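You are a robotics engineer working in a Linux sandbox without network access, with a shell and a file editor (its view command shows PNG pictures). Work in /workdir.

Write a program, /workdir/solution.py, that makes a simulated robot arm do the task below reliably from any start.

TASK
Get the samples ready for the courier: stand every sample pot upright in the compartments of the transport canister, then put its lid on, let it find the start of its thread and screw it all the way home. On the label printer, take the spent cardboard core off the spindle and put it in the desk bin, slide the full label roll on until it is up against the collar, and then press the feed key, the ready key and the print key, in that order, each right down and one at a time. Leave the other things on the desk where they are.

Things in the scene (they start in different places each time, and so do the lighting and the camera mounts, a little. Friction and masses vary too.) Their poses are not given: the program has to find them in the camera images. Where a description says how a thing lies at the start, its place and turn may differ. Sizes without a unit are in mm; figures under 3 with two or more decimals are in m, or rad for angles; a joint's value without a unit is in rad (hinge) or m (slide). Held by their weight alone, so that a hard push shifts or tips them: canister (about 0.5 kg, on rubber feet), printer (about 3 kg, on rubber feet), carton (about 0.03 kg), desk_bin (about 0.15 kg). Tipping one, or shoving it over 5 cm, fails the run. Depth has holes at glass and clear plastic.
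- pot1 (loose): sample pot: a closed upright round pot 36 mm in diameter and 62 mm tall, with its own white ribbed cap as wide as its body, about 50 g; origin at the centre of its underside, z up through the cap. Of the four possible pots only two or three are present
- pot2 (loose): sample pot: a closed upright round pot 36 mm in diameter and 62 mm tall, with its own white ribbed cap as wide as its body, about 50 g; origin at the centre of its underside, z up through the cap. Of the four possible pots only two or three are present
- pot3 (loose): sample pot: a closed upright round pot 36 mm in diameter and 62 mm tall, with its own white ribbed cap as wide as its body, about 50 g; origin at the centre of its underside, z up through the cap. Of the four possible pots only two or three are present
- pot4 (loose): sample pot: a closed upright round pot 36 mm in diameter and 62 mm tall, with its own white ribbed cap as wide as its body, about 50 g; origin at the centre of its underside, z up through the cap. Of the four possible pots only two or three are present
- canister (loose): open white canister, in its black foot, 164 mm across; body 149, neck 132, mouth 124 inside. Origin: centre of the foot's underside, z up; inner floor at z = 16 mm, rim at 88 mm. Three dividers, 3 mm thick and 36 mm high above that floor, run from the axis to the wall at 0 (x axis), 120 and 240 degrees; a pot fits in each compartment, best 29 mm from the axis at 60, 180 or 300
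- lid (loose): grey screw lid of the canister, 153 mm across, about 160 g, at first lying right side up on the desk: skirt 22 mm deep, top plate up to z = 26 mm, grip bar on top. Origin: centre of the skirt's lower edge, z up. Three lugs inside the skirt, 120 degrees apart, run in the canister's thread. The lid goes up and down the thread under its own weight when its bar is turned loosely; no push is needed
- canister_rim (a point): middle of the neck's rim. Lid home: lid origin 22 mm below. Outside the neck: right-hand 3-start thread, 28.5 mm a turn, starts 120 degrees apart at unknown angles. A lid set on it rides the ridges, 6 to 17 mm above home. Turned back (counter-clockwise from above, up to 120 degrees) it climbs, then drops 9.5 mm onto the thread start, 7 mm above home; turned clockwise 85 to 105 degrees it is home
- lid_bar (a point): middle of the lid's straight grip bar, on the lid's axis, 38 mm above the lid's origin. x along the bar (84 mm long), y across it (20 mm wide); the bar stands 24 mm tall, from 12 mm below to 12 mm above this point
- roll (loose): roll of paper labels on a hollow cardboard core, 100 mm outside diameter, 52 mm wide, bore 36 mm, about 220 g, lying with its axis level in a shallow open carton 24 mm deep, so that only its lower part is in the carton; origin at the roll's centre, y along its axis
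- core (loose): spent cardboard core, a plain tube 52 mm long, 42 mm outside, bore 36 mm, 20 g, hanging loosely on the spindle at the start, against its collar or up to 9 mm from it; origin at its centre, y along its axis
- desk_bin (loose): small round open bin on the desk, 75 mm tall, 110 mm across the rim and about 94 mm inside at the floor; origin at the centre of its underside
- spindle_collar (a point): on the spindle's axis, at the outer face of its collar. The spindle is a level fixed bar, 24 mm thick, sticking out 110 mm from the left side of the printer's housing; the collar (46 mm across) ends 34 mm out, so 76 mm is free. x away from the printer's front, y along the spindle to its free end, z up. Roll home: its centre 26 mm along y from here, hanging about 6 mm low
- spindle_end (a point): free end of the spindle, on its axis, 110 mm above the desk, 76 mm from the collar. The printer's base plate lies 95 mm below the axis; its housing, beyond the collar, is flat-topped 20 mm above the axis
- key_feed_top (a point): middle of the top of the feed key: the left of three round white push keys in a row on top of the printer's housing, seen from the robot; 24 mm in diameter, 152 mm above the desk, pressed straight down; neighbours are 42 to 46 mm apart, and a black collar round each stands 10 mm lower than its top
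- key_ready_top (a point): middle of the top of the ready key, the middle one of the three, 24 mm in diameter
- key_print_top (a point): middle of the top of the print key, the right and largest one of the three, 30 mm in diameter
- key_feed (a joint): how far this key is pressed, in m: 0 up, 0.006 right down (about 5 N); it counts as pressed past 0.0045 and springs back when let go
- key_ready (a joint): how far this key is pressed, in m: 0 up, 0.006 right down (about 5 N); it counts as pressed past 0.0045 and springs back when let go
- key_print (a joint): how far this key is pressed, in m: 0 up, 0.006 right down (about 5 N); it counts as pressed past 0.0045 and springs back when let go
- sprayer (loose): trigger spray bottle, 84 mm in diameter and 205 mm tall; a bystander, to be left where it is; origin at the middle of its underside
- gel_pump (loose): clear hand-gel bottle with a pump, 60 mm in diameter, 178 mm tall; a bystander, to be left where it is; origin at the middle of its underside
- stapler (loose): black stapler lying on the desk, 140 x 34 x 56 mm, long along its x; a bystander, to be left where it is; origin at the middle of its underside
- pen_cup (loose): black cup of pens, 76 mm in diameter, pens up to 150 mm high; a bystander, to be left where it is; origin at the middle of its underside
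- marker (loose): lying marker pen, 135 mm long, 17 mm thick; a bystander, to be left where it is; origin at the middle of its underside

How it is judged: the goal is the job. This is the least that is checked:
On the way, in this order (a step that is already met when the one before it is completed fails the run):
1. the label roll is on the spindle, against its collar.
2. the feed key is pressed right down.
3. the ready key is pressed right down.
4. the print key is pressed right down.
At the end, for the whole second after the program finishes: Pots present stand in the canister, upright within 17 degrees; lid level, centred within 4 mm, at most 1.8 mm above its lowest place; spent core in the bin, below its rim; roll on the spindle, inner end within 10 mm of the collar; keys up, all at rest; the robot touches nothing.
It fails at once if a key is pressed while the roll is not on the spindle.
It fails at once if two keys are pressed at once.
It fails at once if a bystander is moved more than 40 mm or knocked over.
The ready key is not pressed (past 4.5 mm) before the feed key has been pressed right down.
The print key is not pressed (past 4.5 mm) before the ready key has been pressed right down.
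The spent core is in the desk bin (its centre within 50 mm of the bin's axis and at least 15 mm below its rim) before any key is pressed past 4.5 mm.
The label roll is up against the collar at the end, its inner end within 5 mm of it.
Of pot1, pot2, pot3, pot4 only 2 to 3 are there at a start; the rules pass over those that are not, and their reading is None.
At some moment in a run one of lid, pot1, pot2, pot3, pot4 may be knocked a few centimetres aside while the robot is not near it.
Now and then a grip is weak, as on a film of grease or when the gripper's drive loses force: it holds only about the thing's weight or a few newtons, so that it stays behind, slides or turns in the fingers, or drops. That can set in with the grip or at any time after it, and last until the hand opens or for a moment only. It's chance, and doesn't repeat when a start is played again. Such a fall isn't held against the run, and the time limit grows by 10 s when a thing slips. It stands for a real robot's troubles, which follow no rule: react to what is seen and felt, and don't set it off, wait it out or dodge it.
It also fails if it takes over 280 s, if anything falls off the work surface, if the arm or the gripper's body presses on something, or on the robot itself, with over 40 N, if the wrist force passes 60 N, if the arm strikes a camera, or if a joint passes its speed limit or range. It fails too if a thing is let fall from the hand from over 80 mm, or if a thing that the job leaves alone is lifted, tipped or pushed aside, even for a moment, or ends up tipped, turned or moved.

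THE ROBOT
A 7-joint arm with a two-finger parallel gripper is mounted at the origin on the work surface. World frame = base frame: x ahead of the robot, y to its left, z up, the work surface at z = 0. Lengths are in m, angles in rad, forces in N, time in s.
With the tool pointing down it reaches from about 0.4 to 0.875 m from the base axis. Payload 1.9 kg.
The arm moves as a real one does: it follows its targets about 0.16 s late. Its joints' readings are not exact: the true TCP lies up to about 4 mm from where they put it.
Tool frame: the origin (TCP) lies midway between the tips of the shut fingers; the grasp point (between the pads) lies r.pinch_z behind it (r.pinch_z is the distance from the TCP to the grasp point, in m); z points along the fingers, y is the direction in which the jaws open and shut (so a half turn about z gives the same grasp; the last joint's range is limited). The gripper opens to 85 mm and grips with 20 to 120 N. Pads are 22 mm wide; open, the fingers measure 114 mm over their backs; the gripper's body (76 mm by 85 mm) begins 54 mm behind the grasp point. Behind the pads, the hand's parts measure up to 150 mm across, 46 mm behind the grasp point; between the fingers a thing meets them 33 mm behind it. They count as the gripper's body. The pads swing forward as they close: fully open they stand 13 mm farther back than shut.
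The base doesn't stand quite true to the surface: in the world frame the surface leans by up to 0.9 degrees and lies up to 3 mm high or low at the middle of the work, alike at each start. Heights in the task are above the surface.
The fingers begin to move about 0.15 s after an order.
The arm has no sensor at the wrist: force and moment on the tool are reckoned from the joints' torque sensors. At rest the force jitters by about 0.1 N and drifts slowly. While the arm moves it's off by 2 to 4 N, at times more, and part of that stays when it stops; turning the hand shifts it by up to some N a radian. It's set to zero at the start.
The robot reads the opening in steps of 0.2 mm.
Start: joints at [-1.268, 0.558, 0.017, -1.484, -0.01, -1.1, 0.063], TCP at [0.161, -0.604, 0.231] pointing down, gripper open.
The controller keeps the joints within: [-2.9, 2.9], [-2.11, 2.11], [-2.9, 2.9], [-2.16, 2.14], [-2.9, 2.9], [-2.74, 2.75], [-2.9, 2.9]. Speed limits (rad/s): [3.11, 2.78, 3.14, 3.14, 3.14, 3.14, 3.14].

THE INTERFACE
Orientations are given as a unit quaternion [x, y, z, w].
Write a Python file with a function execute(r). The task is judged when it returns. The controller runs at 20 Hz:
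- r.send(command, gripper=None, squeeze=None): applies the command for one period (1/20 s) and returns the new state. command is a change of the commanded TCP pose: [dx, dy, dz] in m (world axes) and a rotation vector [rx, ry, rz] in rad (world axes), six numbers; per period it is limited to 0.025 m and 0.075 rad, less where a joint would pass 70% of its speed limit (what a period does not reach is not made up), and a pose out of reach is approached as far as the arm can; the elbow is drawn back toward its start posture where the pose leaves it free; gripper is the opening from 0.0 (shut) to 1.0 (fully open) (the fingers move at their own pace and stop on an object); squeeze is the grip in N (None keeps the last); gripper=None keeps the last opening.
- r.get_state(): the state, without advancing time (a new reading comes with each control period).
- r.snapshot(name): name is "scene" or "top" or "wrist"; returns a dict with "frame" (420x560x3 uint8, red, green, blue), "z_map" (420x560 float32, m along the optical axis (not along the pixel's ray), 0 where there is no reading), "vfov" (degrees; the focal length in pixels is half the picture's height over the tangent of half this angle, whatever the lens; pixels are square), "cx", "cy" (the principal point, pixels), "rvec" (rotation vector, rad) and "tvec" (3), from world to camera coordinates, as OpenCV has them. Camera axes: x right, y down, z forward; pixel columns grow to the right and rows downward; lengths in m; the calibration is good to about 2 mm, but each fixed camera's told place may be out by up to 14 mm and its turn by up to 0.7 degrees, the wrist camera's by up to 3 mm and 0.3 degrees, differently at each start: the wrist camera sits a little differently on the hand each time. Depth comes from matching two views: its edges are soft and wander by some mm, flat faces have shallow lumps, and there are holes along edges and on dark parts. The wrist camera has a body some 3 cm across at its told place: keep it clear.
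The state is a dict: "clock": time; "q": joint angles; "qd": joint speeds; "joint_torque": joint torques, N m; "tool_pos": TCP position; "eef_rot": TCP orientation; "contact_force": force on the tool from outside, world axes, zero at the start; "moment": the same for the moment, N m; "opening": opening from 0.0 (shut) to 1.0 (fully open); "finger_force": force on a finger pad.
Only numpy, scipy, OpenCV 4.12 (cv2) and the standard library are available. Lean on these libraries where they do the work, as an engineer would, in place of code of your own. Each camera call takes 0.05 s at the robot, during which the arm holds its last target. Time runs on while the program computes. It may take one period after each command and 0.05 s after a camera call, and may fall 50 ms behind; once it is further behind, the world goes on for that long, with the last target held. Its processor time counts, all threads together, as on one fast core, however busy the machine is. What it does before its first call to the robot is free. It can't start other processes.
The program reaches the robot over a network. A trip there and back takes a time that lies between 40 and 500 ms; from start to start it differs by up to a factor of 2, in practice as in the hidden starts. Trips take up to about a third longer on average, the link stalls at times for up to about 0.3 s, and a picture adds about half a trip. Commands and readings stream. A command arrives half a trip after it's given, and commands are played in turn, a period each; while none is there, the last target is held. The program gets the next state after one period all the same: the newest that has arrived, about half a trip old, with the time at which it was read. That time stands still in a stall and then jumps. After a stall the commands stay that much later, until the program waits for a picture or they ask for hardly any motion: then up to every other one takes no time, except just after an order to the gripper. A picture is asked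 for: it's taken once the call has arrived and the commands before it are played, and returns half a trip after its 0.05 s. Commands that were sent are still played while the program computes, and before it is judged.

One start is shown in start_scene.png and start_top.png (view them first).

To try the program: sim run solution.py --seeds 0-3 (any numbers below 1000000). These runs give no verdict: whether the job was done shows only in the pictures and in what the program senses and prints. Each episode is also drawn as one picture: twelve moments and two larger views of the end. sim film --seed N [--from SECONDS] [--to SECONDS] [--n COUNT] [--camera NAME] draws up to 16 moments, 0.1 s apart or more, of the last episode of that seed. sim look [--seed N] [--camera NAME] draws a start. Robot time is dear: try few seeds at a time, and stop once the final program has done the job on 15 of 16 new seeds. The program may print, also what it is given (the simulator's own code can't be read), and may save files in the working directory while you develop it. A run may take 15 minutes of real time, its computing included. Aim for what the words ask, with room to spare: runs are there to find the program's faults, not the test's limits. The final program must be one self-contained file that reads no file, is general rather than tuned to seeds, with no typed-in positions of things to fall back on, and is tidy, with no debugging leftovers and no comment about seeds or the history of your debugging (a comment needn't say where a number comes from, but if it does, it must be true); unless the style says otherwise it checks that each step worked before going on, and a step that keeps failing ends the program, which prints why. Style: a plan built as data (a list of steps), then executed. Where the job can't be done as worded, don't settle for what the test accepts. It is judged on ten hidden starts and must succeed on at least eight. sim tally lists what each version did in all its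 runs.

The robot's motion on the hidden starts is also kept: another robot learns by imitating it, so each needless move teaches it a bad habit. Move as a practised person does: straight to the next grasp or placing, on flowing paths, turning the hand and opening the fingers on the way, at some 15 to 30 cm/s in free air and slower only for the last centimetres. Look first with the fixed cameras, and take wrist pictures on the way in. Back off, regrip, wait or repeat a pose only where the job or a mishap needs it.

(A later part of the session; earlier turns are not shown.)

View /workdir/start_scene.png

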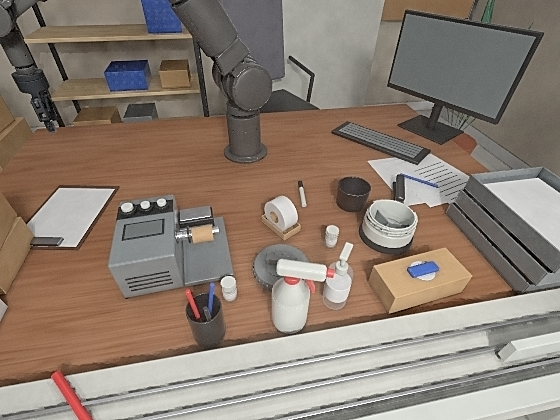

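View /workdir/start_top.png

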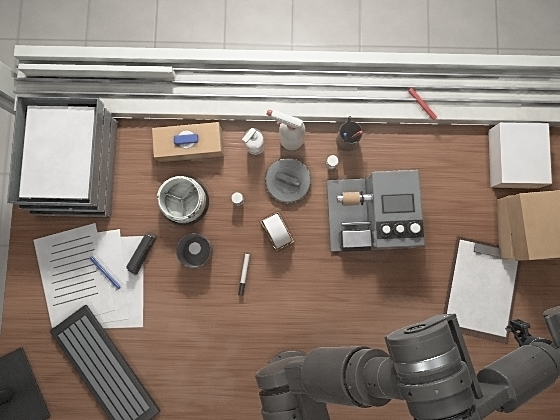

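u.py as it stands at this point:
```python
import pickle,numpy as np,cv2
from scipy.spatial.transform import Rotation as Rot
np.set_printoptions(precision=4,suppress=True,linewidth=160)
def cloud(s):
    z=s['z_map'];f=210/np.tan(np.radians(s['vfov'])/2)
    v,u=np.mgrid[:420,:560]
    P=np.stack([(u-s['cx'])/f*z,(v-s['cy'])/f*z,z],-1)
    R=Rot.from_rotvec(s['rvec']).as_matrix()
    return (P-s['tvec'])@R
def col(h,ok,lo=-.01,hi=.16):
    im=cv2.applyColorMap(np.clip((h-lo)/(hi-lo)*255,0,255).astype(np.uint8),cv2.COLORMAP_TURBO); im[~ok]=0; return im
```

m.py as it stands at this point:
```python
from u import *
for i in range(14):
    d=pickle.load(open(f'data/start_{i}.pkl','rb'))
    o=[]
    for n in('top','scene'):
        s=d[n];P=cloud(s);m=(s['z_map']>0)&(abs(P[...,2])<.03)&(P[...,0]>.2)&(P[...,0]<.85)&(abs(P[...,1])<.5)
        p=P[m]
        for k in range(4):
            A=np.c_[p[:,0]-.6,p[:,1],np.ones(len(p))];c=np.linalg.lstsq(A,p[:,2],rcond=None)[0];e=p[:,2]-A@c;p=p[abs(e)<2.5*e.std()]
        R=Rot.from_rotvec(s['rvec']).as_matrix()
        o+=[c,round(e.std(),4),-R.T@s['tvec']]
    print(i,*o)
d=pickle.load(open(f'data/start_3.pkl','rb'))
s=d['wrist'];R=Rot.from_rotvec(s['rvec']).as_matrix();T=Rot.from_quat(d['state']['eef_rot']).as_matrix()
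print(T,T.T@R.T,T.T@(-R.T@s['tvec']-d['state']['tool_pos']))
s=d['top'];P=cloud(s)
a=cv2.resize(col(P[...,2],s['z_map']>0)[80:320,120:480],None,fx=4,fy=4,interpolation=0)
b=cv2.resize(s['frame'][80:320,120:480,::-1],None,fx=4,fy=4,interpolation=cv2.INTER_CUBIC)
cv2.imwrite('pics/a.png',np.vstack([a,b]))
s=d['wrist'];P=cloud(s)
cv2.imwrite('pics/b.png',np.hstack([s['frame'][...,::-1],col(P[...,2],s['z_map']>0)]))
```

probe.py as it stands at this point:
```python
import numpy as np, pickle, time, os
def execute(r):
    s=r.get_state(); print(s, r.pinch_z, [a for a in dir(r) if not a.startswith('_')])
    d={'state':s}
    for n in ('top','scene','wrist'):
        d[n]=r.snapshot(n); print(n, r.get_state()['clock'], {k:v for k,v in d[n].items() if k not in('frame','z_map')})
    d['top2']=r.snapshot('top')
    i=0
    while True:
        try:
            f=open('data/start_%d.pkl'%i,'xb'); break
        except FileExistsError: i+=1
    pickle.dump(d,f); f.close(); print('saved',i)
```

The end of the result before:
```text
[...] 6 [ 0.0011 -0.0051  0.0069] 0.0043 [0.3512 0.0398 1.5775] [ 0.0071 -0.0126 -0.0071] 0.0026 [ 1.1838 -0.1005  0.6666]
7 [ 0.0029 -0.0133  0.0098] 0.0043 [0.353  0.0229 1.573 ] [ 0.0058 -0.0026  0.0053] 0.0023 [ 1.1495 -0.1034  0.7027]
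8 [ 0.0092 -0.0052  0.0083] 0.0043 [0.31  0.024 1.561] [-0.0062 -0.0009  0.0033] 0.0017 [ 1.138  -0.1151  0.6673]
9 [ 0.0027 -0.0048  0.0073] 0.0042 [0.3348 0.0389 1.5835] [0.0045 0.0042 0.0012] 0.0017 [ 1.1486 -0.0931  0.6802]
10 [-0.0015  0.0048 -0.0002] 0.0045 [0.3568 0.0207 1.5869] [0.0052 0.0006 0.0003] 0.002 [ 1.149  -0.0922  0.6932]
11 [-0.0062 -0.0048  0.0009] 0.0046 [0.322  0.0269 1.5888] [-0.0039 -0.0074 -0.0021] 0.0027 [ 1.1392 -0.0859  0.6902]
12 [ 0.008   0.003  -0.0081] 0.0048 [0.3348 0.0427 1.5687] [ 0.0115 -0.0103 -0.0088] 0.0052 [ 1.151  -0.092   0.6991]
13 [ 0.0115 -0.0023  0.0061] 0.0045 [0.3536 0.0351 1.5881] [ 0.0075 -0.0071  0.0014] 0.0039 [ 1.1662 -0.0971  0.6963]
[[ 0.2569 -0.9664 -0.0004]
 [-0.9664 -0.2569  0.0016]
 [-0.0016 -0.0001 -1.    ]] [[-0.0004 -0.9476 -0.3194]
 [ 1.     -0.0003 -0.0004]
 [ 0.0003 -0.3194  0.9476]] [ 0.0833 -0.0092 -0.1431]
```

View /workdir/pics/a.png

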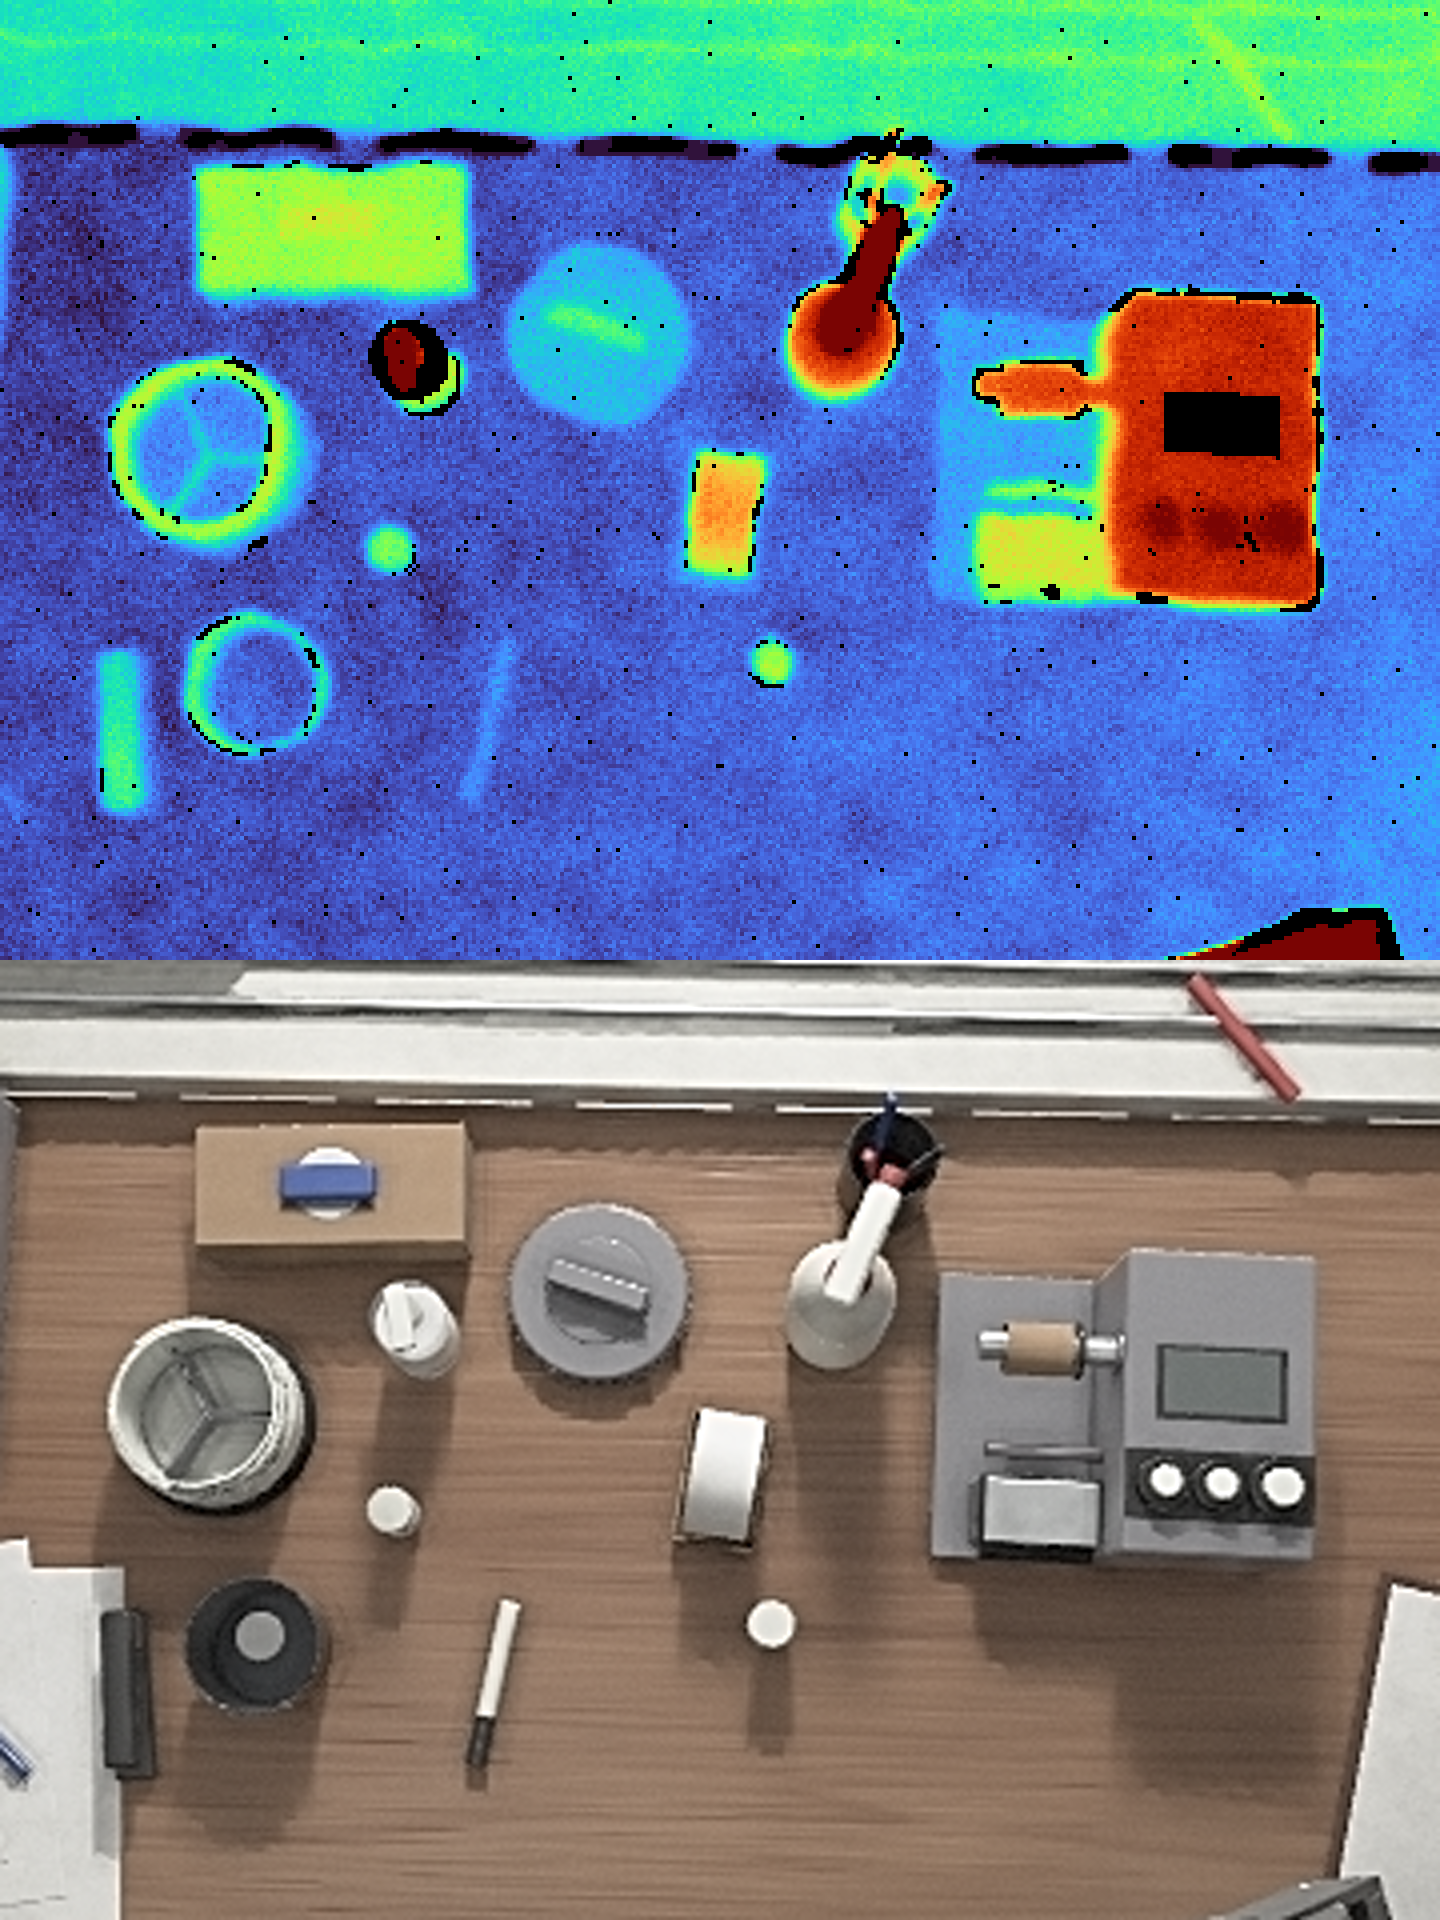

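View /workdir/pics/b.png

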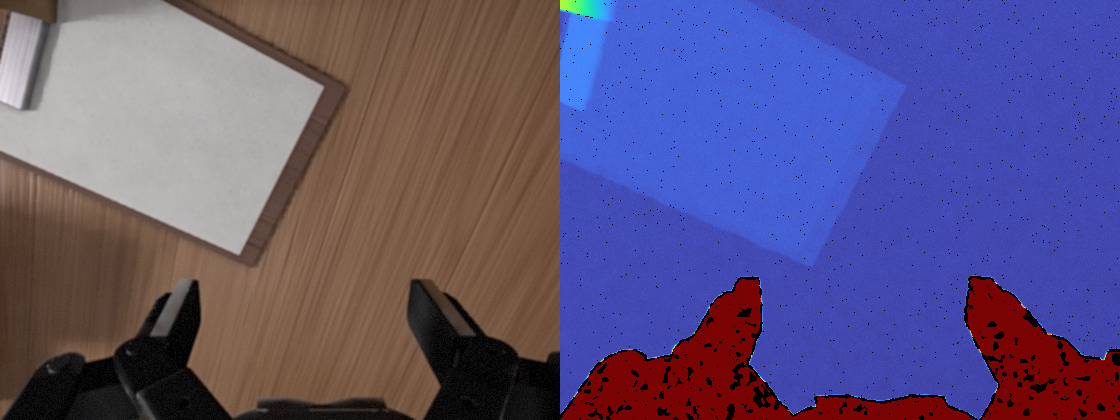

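```bash
cd /workdir; cat > m.py <<'E'
from u import *
from scipy import ndimage as ni
ims=[]
for i in (2,8,10,11,12,13):
    d=pickle.load(open(f'data/start_{i}.pkl','rb'))
    s=d['top'];s['z_map']=cv2.medianBlur(s['z_map'],3);P=cloud(s);ok=s['z_map']>0
    m=ok&(abs(P[...,2])<.04)&(P[...,0]>.3)&(P[...,0]<.85)&(abs(P[...,1])<.45);p=P[m]
    F=lambda p:np.stack([p[...,0],p[...,1],p[...,0]*0+1,p[...,1]**2],-1)
    for k in range(5):
        A=F(p);c=np.linalg.lstsq(A,p[:,2],rcond=None)[0];e=p[:,2]-A@c;p=p[abs(e)<2.2*e.std()]
    print(c,e.std())
    h=P[...,2]-F(P)@c
    ii=((.95-P[...,0])/.003).astype(int);jj=((.6-P[...,1])/.003).astype(int)
    m=ok&(ii>=0)&(ii<240)&(jj>=0)&(jj<400);o=np.argsort(h[m])
    H=np.full((240,400),np.nan);C=np.zeros((240,400,3),np.uint8)
    H[ii[m][o],jj[m][o]]=h[m][o];C[ii[m][o],jj[m][o]]=s['frame'][m][o]
    ix=tuple(ni.distance_transform_edt(np.isnan(H),return_indices=True)[1]);H=H[ix];C=C[ix]
    ims.append(np.hstack([col(H,H>-1),C[...,::-1]]))
cv2.imwrite('pics/a.png',cv2.resize(np.vstack([np.hstack(ims[i:i+2]) for i in (0,2,4)]),None,fx=1.25,fy=1.25))
ims=[]
for i in range(6):
    s=pickle.load(open(f'data/start_{i}.pkl','rb'))['wrist']
    ims.append(cv2.resize((255*(s['frame'][260:350,130:490,::-1]/255)**.6).astype(np.uint8),None,fx=2.7,fy=2.7,interpolation=cv2.INTER_CUBIC))
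cv2.imwrite('pics/b.png',np.vstack([np.hstack(ims[i:i+2]) for i in (0,2,4)]))
E
python3 m.py
```

View /workdir/pics/a.png

View /workdir/pics/b.png

```text
[-0.0051 -0.0035 -0.0154  0.0026] 0.0029187976417152043
[ 0.0065 -0.0056  0.0044 -0.0026] 0.0024471567508615446
[-0.0013  0.005   0.0006 -0.003 ] 0.0024896291131730245
[-0.0063 -0.0038  0.0041  0.0021] 0.002705280369449175
[ 0.005   0.0026 -0.0116 -0.0035] 0.0026392011355693226
[ 0.0103 -0.0009 -0.0005 -0.0035] 0.002599381770103428
```

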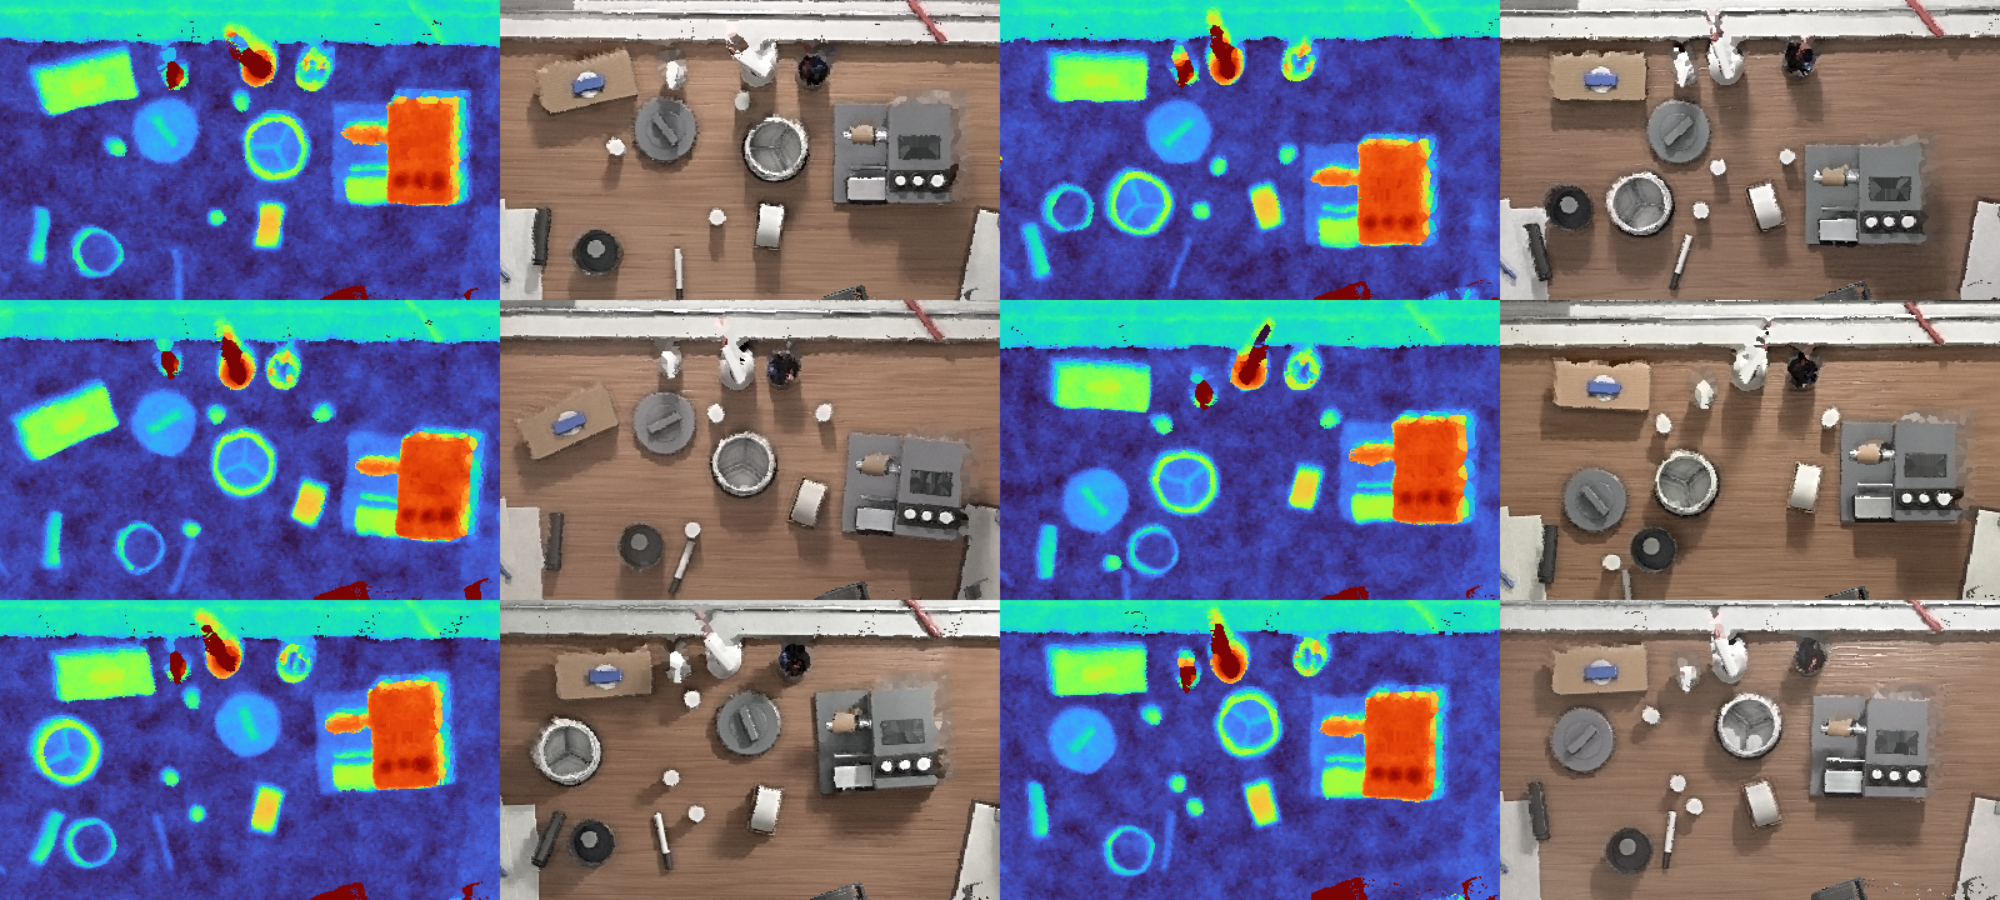

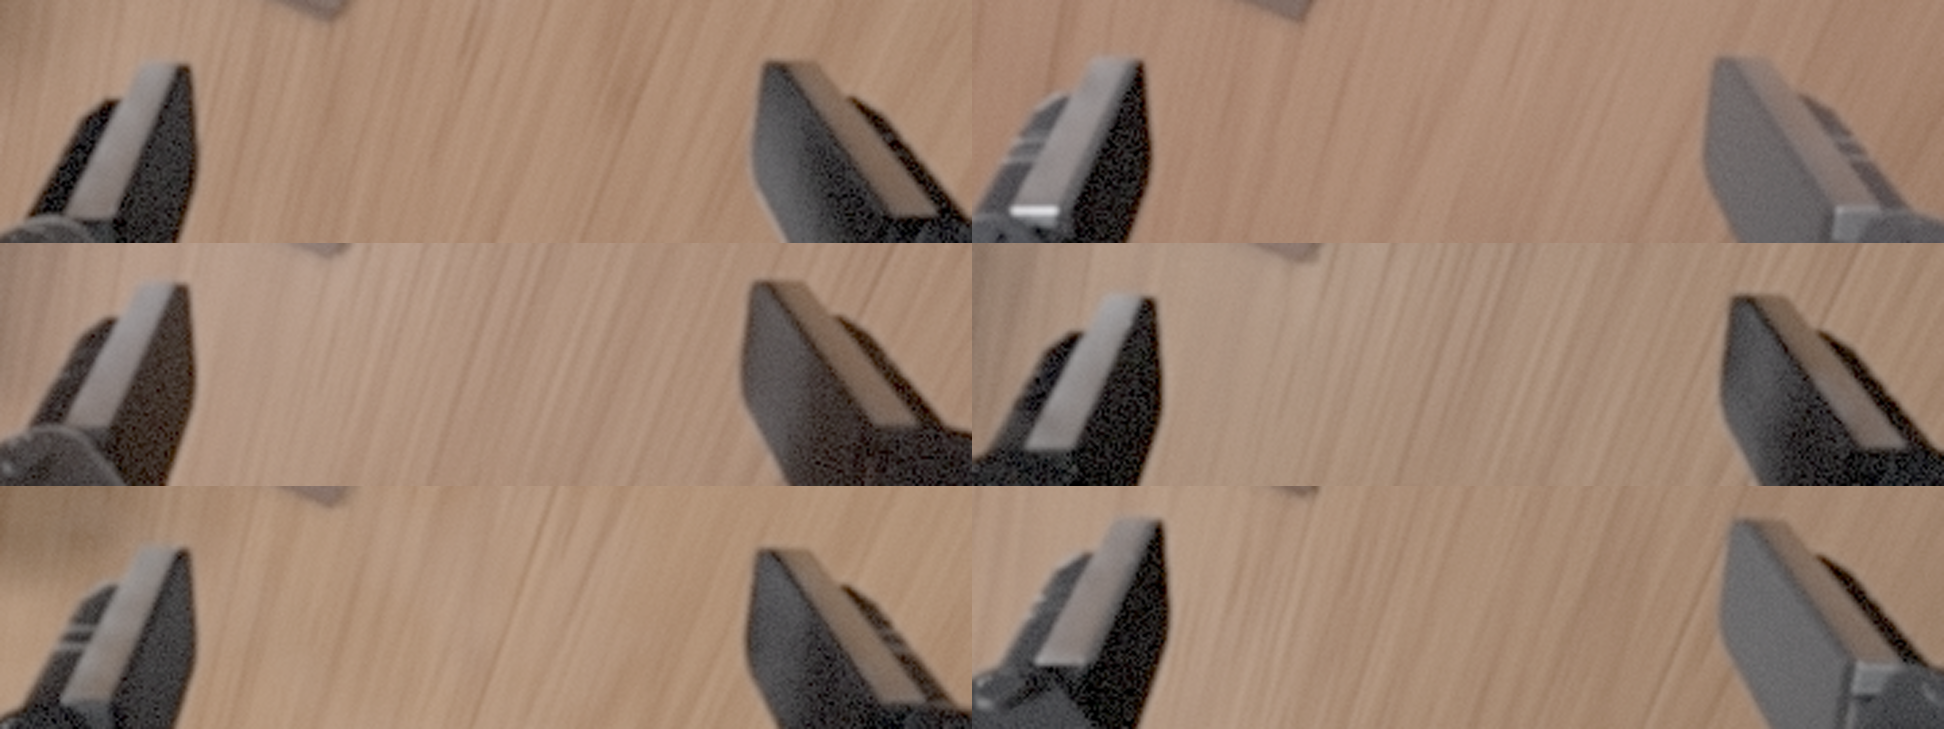

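```bash
cd /workdir; cat > base.py <<'E'
import numpy as np, cv2
from scipy import ndimage
from scipy.spatial.transform import Rotation as Rot
DT=.05
class View:
    def __init__(self, shot):
        self.rgb=shot['frame']; z=shot['z_map']; self.depth=z
        self.f=z.shape[0]/2/np.tan(np.radians(shot['vfov'])/2); self.c=np.array([shot['cx'],shot['cy']])
        self.R=Rot.from_rotvec(shot['rvec']).as_matrix(); self.eye=-self.R.T@shot['tvec']
        v,u=np.indices(z.shape,dtype=np.float32)
        self.P=np.stack([(u-self.c[0])/self.f*z,(v-self.c[1])/self.f*z,z],-1)@self.R+self.eye
        self.ok=z>0
CELL=.003; X0,Y0,NX,NY=.2,-.6,240,400
def disc(r0,r1):
    n=int(r1/CELL)+1; d=np.hypot(*np.mgrid[-n:n+1,-n:n+1])*CELL
    k=((d>=r0)&(d<=r1)).astype(np.float32); return k/k.sum()
def share(m,r0,r1): return cv2.filter2D(m.astype(np.float32),-1,disc(r0,r1),borderType=cv2.BORDER_CONSTANT)
def xy(ij): return (np.asarray(ij)+.5)*CELL+(X0,Y0)
def peak(s):
    ij=np.unravel_index(s.argmax(),s.shape); return xy(ij),s[ij]
def survey(shot):
    v=View(dict(shot,z_map=cv2.medianBlur(shot['z_map'],3)))
    ij=np.floor((v.P[...,:2]-(X0,Y0))/CELL).astype(int)
    m=v.ok&(ij>=0).all(-1)&(ij<(NX,NY)).all(-1)
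    P,ij,rgb=v.P[m],ij[m],v.rgb[m]
    p=P[::5];p=p[abs(p[:,2]-np.median(p[:,2]))<.015]
    for k in range(4):
        A=np.c_[p[:,:2],np.ones(len(p))];c=np.linalg.lstsq(A,p[:,2],rcond=None)[0];e=p[:,2]-A@c;p=p[abs(e)<2.3*e.std()]
    h=P[:,2]-P[:,:2]@c[:2]-c[2];o=np.argsort(h)
    H=np.full((NX,NY),np.nan);C=np.zeros((NX,NY,3),np.uint8)
    H[tuple(ij[o].T)]=h[o];C[tuple(ij[o].T)]=rgb[o]
    ix=tuple(ndimage.distance_transform_edt(np.isnan(H),return_indices=True)[1]);H=H[ix];C=C[ix]
    hsv=cv2.cvtColor(C,cv2.COLOR_RGB2HSV);S,V=hsv[...,1],hsv[...,2]
    band=lambda a,b:(H>a)&(H<b)
    white=(S<50)&(V>125)
    out={}
    def top2(s,r=.05):
        res=[]
        s=s.copy()
        for k in range(5):
            p,q=peak(s);res.append((p,q));cv2.circle(s,tuple(int(a) for a in ((p-(X0,Y0))/CELL)[::-1]),int(r/CELL),0,-1)
        return res
    out['can']=top2(share(band(.055,.1)&(S<60),.06,.07)*share(band(.006,.05),0,.048))
    out['lid']=top2(share(band(.016,.036)&(S<60),.046,.07)*share(band(.016,.06),0,.046)*share(H<.014,.084,.092))
    out['bin']=top2(share(band(.025,.085),.048,.056)*share((H<.02),0,.04)*share(V<100,.025,.05))
    out['pot']=top2(share(band(.04,.075)&white,0,.013)*share(H<.035,.026,.034),.03)
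    out['roll']=top2(share(band(.08,.112)&white,0,.02)*share(H<.05,.062,.07)*share(H<.115,0,.05))
    out['core']=top2(share(band(.105,.135)&(S>55)&(V>90),0,.016)*share(H<.04,.03,.04))
    out['keys']=top2(share(band(.138,.165)&white,0,.009)*share(band(.12,.16)&(V<110),.016,.022),.025)
    return out
def down(yaw): return Rot.from_euler('z',yaw)*Rot.from_euler('x',np.pi)
E
cat > m.py <<'E'
from u import *
from base import *
import time
for i in range(14):
    d=pickle.load(open(f'data/start_{i}.pkl','rb'));t=time.process_time()
    o=survey(d['top']);print(i,round(time.process_time()-t,2),end=' ')
    for k,v in o.items(): print(k,np.round(v[0][0],2),' '.join('%.2f'%q for p,q in v[:4 if k in('pot','keys') else 2]),end=' | ')
    print()
print()
for i in range(14):
    d=pickle.load(open(f'data/start_{i}.pkl','rb'));s=d['wrist'];z=s['z_map']
    T=Rot.from_quat(d['state']['eef_rot']).as_matrix();P=(cloud(s)-d['state']['tool_pos'])@T
    o=[]
    for sg in(-1,1):
        p=P[(z>0)&(P[...,2]<0)&(P[...,2]>-.04)&(P[...,1]*sg>0)]
        o+=[len(p),np.percentile(p[:,0],[3,90])*1e3,np.percentile(p[:,1]*sg,[10,50])*1e3,round(np.percentile(p[:,2],98)*1e3,2)]
    W=cloud(s);m=(z>.3);m[:,:370]=0;p=W[m];A=np.c_[p[:,:2]-p[:,:2].mean(0),np.ones(len(p))];c=np.linalg.lstsq(A,p[:,2],rcond=None)[0]
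    print(*[np.round(a,1) for a in o],c,np.median(abs(p[:,2]-A@c)))
E
python3 m.py
cat base.py - > probe.py <<'E'
import pickle
def execute(r):
    s=r.get_state(); log=[]; shots=[]
    cur=dict(p=s['tool_pos'].copy(),R=Rot.from_quat(s['eef_rot']))
    def go(p,yaw,g=None,v=.2):
        p0,R0=cur['p'],cur['R'];rv=(down(yaw)*R0.inv()).as_rotvec();p=np.array(p)
        n=int(max(np.linalg.norm(p-p0)/v,np.linalg.norm(rv)/.7,.6)/DT);u=np.linspace(0,1,n+1);u=u**3*(10-15*u+6*u*u)
        for a,b in zip(u,u[1:]):
            st=r.send(np.r_[(p-p0)*(b-a),rv*(b-a)],g);log.append((p0+(p-p0)*b,g,st))
        cur.update(p=p,R=down(yaw))
    def wait(n,g=None):
        for i in range(n): log.append((cur['p'],g,r.send(np.zeros(6),g)))
    def shot(tag,n='wrist'): shots.append((tag,r.snapshot(n),r.get_state()))
    shot('top','top');shot('start')
    o=survey(shots[0][1])
    go([.45,-.3,.27],-1.0)
    for tag,z,yaw in(('keys',.22,-1.57),('core',.19,-1.57),('roll',.17,0),('pot',.14,1.57),('can',.17,1.57),('lid',.14,1.57),('bin',.17,1.57)):
        p=o[tag][0][0]
        go([*p,.24],yaw);go([*p,z],yaw);shot(tag+'0');wait(10);shot(tag);go([*p,.24],yaw)
    wait(25,0.);shot('shut');wait(25,1.)
    pickle.dump((log,shots,o),open('data/w_%d.pkl'%int(o['can'][0][0][1]*1000),'wb'))
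E
sim run probe.py --seeds 0-1; ls data
```

```text
0 0.16 can [ 0.67 -0.03] 0.89 0.24 | lid [0.52 0.42] 1.00 0.27 | bin [0.53 0.26] 0.92 0.22 | pot [0.44 0.06] 1.00 1.00 0.75 0.64 | roll [ 0.47 -0.04] 1.00 0.45 | core [ 0.63 -0.27] 0.65 0.10 | keys [ 0.53 -0.38] 0.99 0.99 0.91 0.06 | 
1 0.1 can [0.5  0.45] 0.97 0.23 | lid [0.66 0.15] 1.00 0.23 | bin [0.46 0.29] 0.71 0.15 | pot [0.5  0.14] 1.00 1.00 0.83 0.81 | roll [0.51 0.05] 1.00 0.21 | core [ 0.5  -0.09] 0.61 0.16 | keys [ 0.4  -0.24] 0.99 0.97 0.93 0.44 | 
2 0.1 can [ 0.6  -0.06] 0.78 0.25 | lid [0.64 0.21] 1.00 0.30 | bin [0.35 0.37] 0.87 0.26 | pot [0.42 0.08] 1.00 1.00 1.00 0.56 | roll [ 0.4  -0.05] 1.00 0.50 | core [ 0.62 -0.26] 0.43 0.22 | keys [ 0.51 -0.36] 0.98 0.98 0.92 0.04 | 
3 0.1 can [0.58 0.42] 0.94 0.23 | lid [0.69 0.1 ] 1.00 0.23 | bin [0.39 0.37] 0.86 0.35 | pot [ 0.42 -0.05] 1.00 1.00 0.70 0.69 | roll [ 0.53 -0.01] 1.00 0.31 | core [ 0.64 -0.24] 0.54 0.14 | keys [ 0.53 -0.34] 1.00 0.98 0.95 0.03 | 
4 0.1 can [0.65 0.05] 0.90 0.24 | lid [0.49 0.29] 1.00 0.25 | bin [0.31 0.32] 0.87 0.28 | pot [ 0.63 -0.1 ] 1.00 1.00 0.67 0.62 | roll [ 0.51 -0.03] 1.00 0.25 | core [ 0.61 -0.32] 0.54 0.19 | keys [ 0.5  -0.46] 1.00 0.99 0.91 0.03 | 
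5 0.1 can [0.47 0.43] 0.97 0.24 | lid [0.63 0.12] 1.00 0.24 | bin [0.41 0.27] 0.80 0.27 | pot [0.53 0.24] 1.00 1.00 0.62 0.50 | roll [ 0.52 -0.01] 1.00 0.37 | core [ 0.59 -0.18] 0.57 0.04 | keys [ 0.48 -0.28] 0.99 0.99 0.98 0.10 | 
6 0.1 can [0.64 0.11] 0.88 0.24 | lid [0.49 0.32] 1.00 0.29 | bin [0.31 0.32] 0.87 0.25 | pot [0.49 0.18] 1.00 1.00 0.72 0.55 | roll [ 0.48 -0.12] 1.00 0.44 | core [ 0.52 -0.29] 0.55 0.25 | keys [ 0.41 -0.43] 1.00 1.00 0.94 0.03 | 
7 0.09 can [0.66 0.13] 0.96 0.26 | lid [0.55 0.42] 1.00 0.24 | bin [0.43 0.28] 0.79 0.22 | pot [0.46 0.15] 1.00 0.99 0.72 0.61 | roll [ 0.52 -0.02] 1.00 0.49 | core [ 0.63 -0.24] 0.52 0.13 | keys [ 0.53 -0.35] 1.00 0.99 0.95 0.05 | 
8 0.1 can [0.46 0.27] 0.93 0.24 | lid [0.63 0.17] 1.00 0.23 | bin [0.45 0.43] 0.84 0.37 | pot [0.44 0.12] 1.00 1.00 1.00 0.67 | roll [ 0.44 -0.04] 1.00 0.51 | core [ 0.52 -0.19] 0.52 0.16 | keys [ 0.42 -0.33] 1.00 0.98 0.95 0.03 | 
9 0.1 can [0.56 0.42] 0.96 0.22 | lid [0.68 0.12] 1.00 0.24 | bin [0.32 0.3 ] 0.69 0.23 | pot [0.42 0.18] 1.00 1.00 1.00 0.66 | roll [ 0.45 -0.03] 1.00 0.36 | core [ 0.48 -0.24] 0.56 0.16 | keys [ 0.38 -0.38] 1.00 0.98 0.97 0.02 | 
10 0.09 can [0.56 0.02] 0.84 0.23 | lid [0.66 0.21] 1.00 0.37 | bin [0.36 0.26] 0.68 0.25 | pot [0.39 0.14] 1.00 1.00 1.00 0.68 | roll [ 0.45 -0.14] 1.00 0.35 | core [ 0.55 -0.29] 0.67 0.25 | keys [ 0.43 -0.42] 1.00 1.00 0.97 0.03 | 
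11 0.09 can [0.51 0.16] 0.87 0.23 | lid [0.47 0.37] 1.00 0.24 | bin [0.35 0.23] 0.71 0.26 | pot [0.32 0.33] 1.00 1.00 1.00 0.63 | roll [ 0.49 -0.13] 1.00 0.39 | core [ 0.58 -0.27] 0.57 0.25 | keys [ 0.47 -0.42] 1.00 1.00 0.89 0.05 | 
12 0.09 can [0.59 0.44] 0.99 0.24 | lid [0.65 0.01] 1.00 0.23 | bin [0.37 0.38] 0.92 0.32 | pot [0.43 0.13] 1.00 1.00 1.00 0.50 | roll [ 0.44 -0.04] 1.00 0.39 | core [ 0.65 -0.21] 0.55 0.16 | keys [ 0.55 -0.37] 1.00 0.98 0.90 0.03 | 
13 0.1 can [0.65 0.  ] 0.92 0.22 | lid [0.61 0.4 ] 1.00 0.25 | bin [0.35 0.29] 0.88 0.17 | pot [0.45 0.13] 1.00 1.00 1.00 0.67 | roll [ 0.45 -0.03] 1.00 0.41 | core [ 0.64 -0.2 ] 0.53 0.29 | keys [ 0.53 -0.3 ] 1.00 0.99 0.97 0.02 | 

1542 [-17.8  10.9] [41.4 43.5] -9.4 2203 [-15.3  10.9] [43.2 43.9] -11.3 [ 0.0054 -0.0019  0.0026] 0.0005462017974679743
1835 [-23.3  10.9] [44.7 46.4] -6.3 2361 [-14.7  10.8] [40.5 41.2] -9.9 [ 0.0035 -0.0016  0.0006] 0.0005537275314744921
1923 [-12.8  12.5] [42.6 44.1] -7.6 2522 [-13.1  12.6] [42.4 43.1] -8.5 [ 0.0029 -0.0013 -0.0014] 0.0005667783447545255
1643 [-14.8  12.8] [42.2 43.9] -12.2 2118 [-13.4  12.6] [42.6 43.2] -9.4 [ 0.0034 -0.0019  0.0032] 0.0005469798875932335
1778 [-19.4  10.1] [42.1 43.8] -8.6 2171 [-15.8   9.7] [42.9 43.5] -9.6 [-0.0006 -0.0046  0.0012] 0.000553388617588779
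1795 [-13.6  14.3] [41.9 43.4] -8.2 2493 [-10.6  14.1] [43.1 43.7] -9.2 [ 0.0015 -0.0037  0.0005] 0.0005575647175117668
1859 [-18.2  11.7] [43.7 45.1] -9.3 2234 [-16.5  11.2] [41.4 42.1] -11.6 [-0.0013 -0.0037  0.0025] 0.0005456208622470625
1665 [-18.1  12.2] [41.6 43.4] -8.0 2180 [-17.5  12.1] [43.2 43.8] -11.0 [ 0.0028 -0.0017  0.0036] 0.0005505558032581528
1685 [-16.9  12.1] [43.4 45.2] -7.0 2258 [-14.2  12.4] [41.6 42.3] -10.1 [ 0.0002 -0.0008  0.0021] 0.0005525699626870458
1639 [-17.2  12.3] [41.2 43.6] -8.2 2348 [-15.1  12.1] [43.6 44.2] -9.3 [ 0.0016 -0.007   0.0026] 0.000552812445318686
1912 [-13.2  10.4] [44.4 46. ] -9.9 2063 [-15.3  10.4] [40.6 41.2] -8.7 [ 0.0052 -0.0023 -0.0003] 0.0005628299288294948
1850 [-15.1   9.8] [41.8 43.8] -9.4 2293 [-16.6   9.6] [43.3 43.9] -8.9 [-0.003  -0.0045  0.0009] 0.000546080302801821
1723 [-15.1  13.5] [42.7 44.5] -6.4 2224 [-13.2  13.2] [42.2 42.8] -10.5 [ 0.0034 -0.0027  0.0035] 0.0005477100902389633
1704 [-16.   12.2] [41.  42.6] -6.7 2333 [-16.5  12. ] [43.9 44.5] -9.2 [-0.     -0.0072  0.0032] 0.0005550429124250135
seed 0: ran (30.72 s, 0.13 s of it while the program computed)
  peaks (forces smoothed over 0.04 s; joint_speed as a share of its limit): {'wrist_N': 1.91, 'joint_speed': 0.34}
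seed 1: ran (30.98 s, 0.11 s of it while the program computed)
  peaks (forces smoothed over 0.04 s; joint_speed as a share of its limit): {'wrist_N': 1.94, 'joint_speed': 0.36}
seed 0 drawn, picture: /workdir/pics/film_16_0.png
seed 1 drawn, picture: /workdir/pics/film_16_1.png
2 run
start_0.pkl
start_1.pkl
start_10.pkl
start_11.pkl
start_12.pkl
start_13.pkl
start_2.pkl
start_3.pkl
start_4.pkl
start_5.pkl
start_6.pkl
start_7.pkl
start_8.pkl
start_9.pkl
w_-25.pkl
w_445.pkl
```

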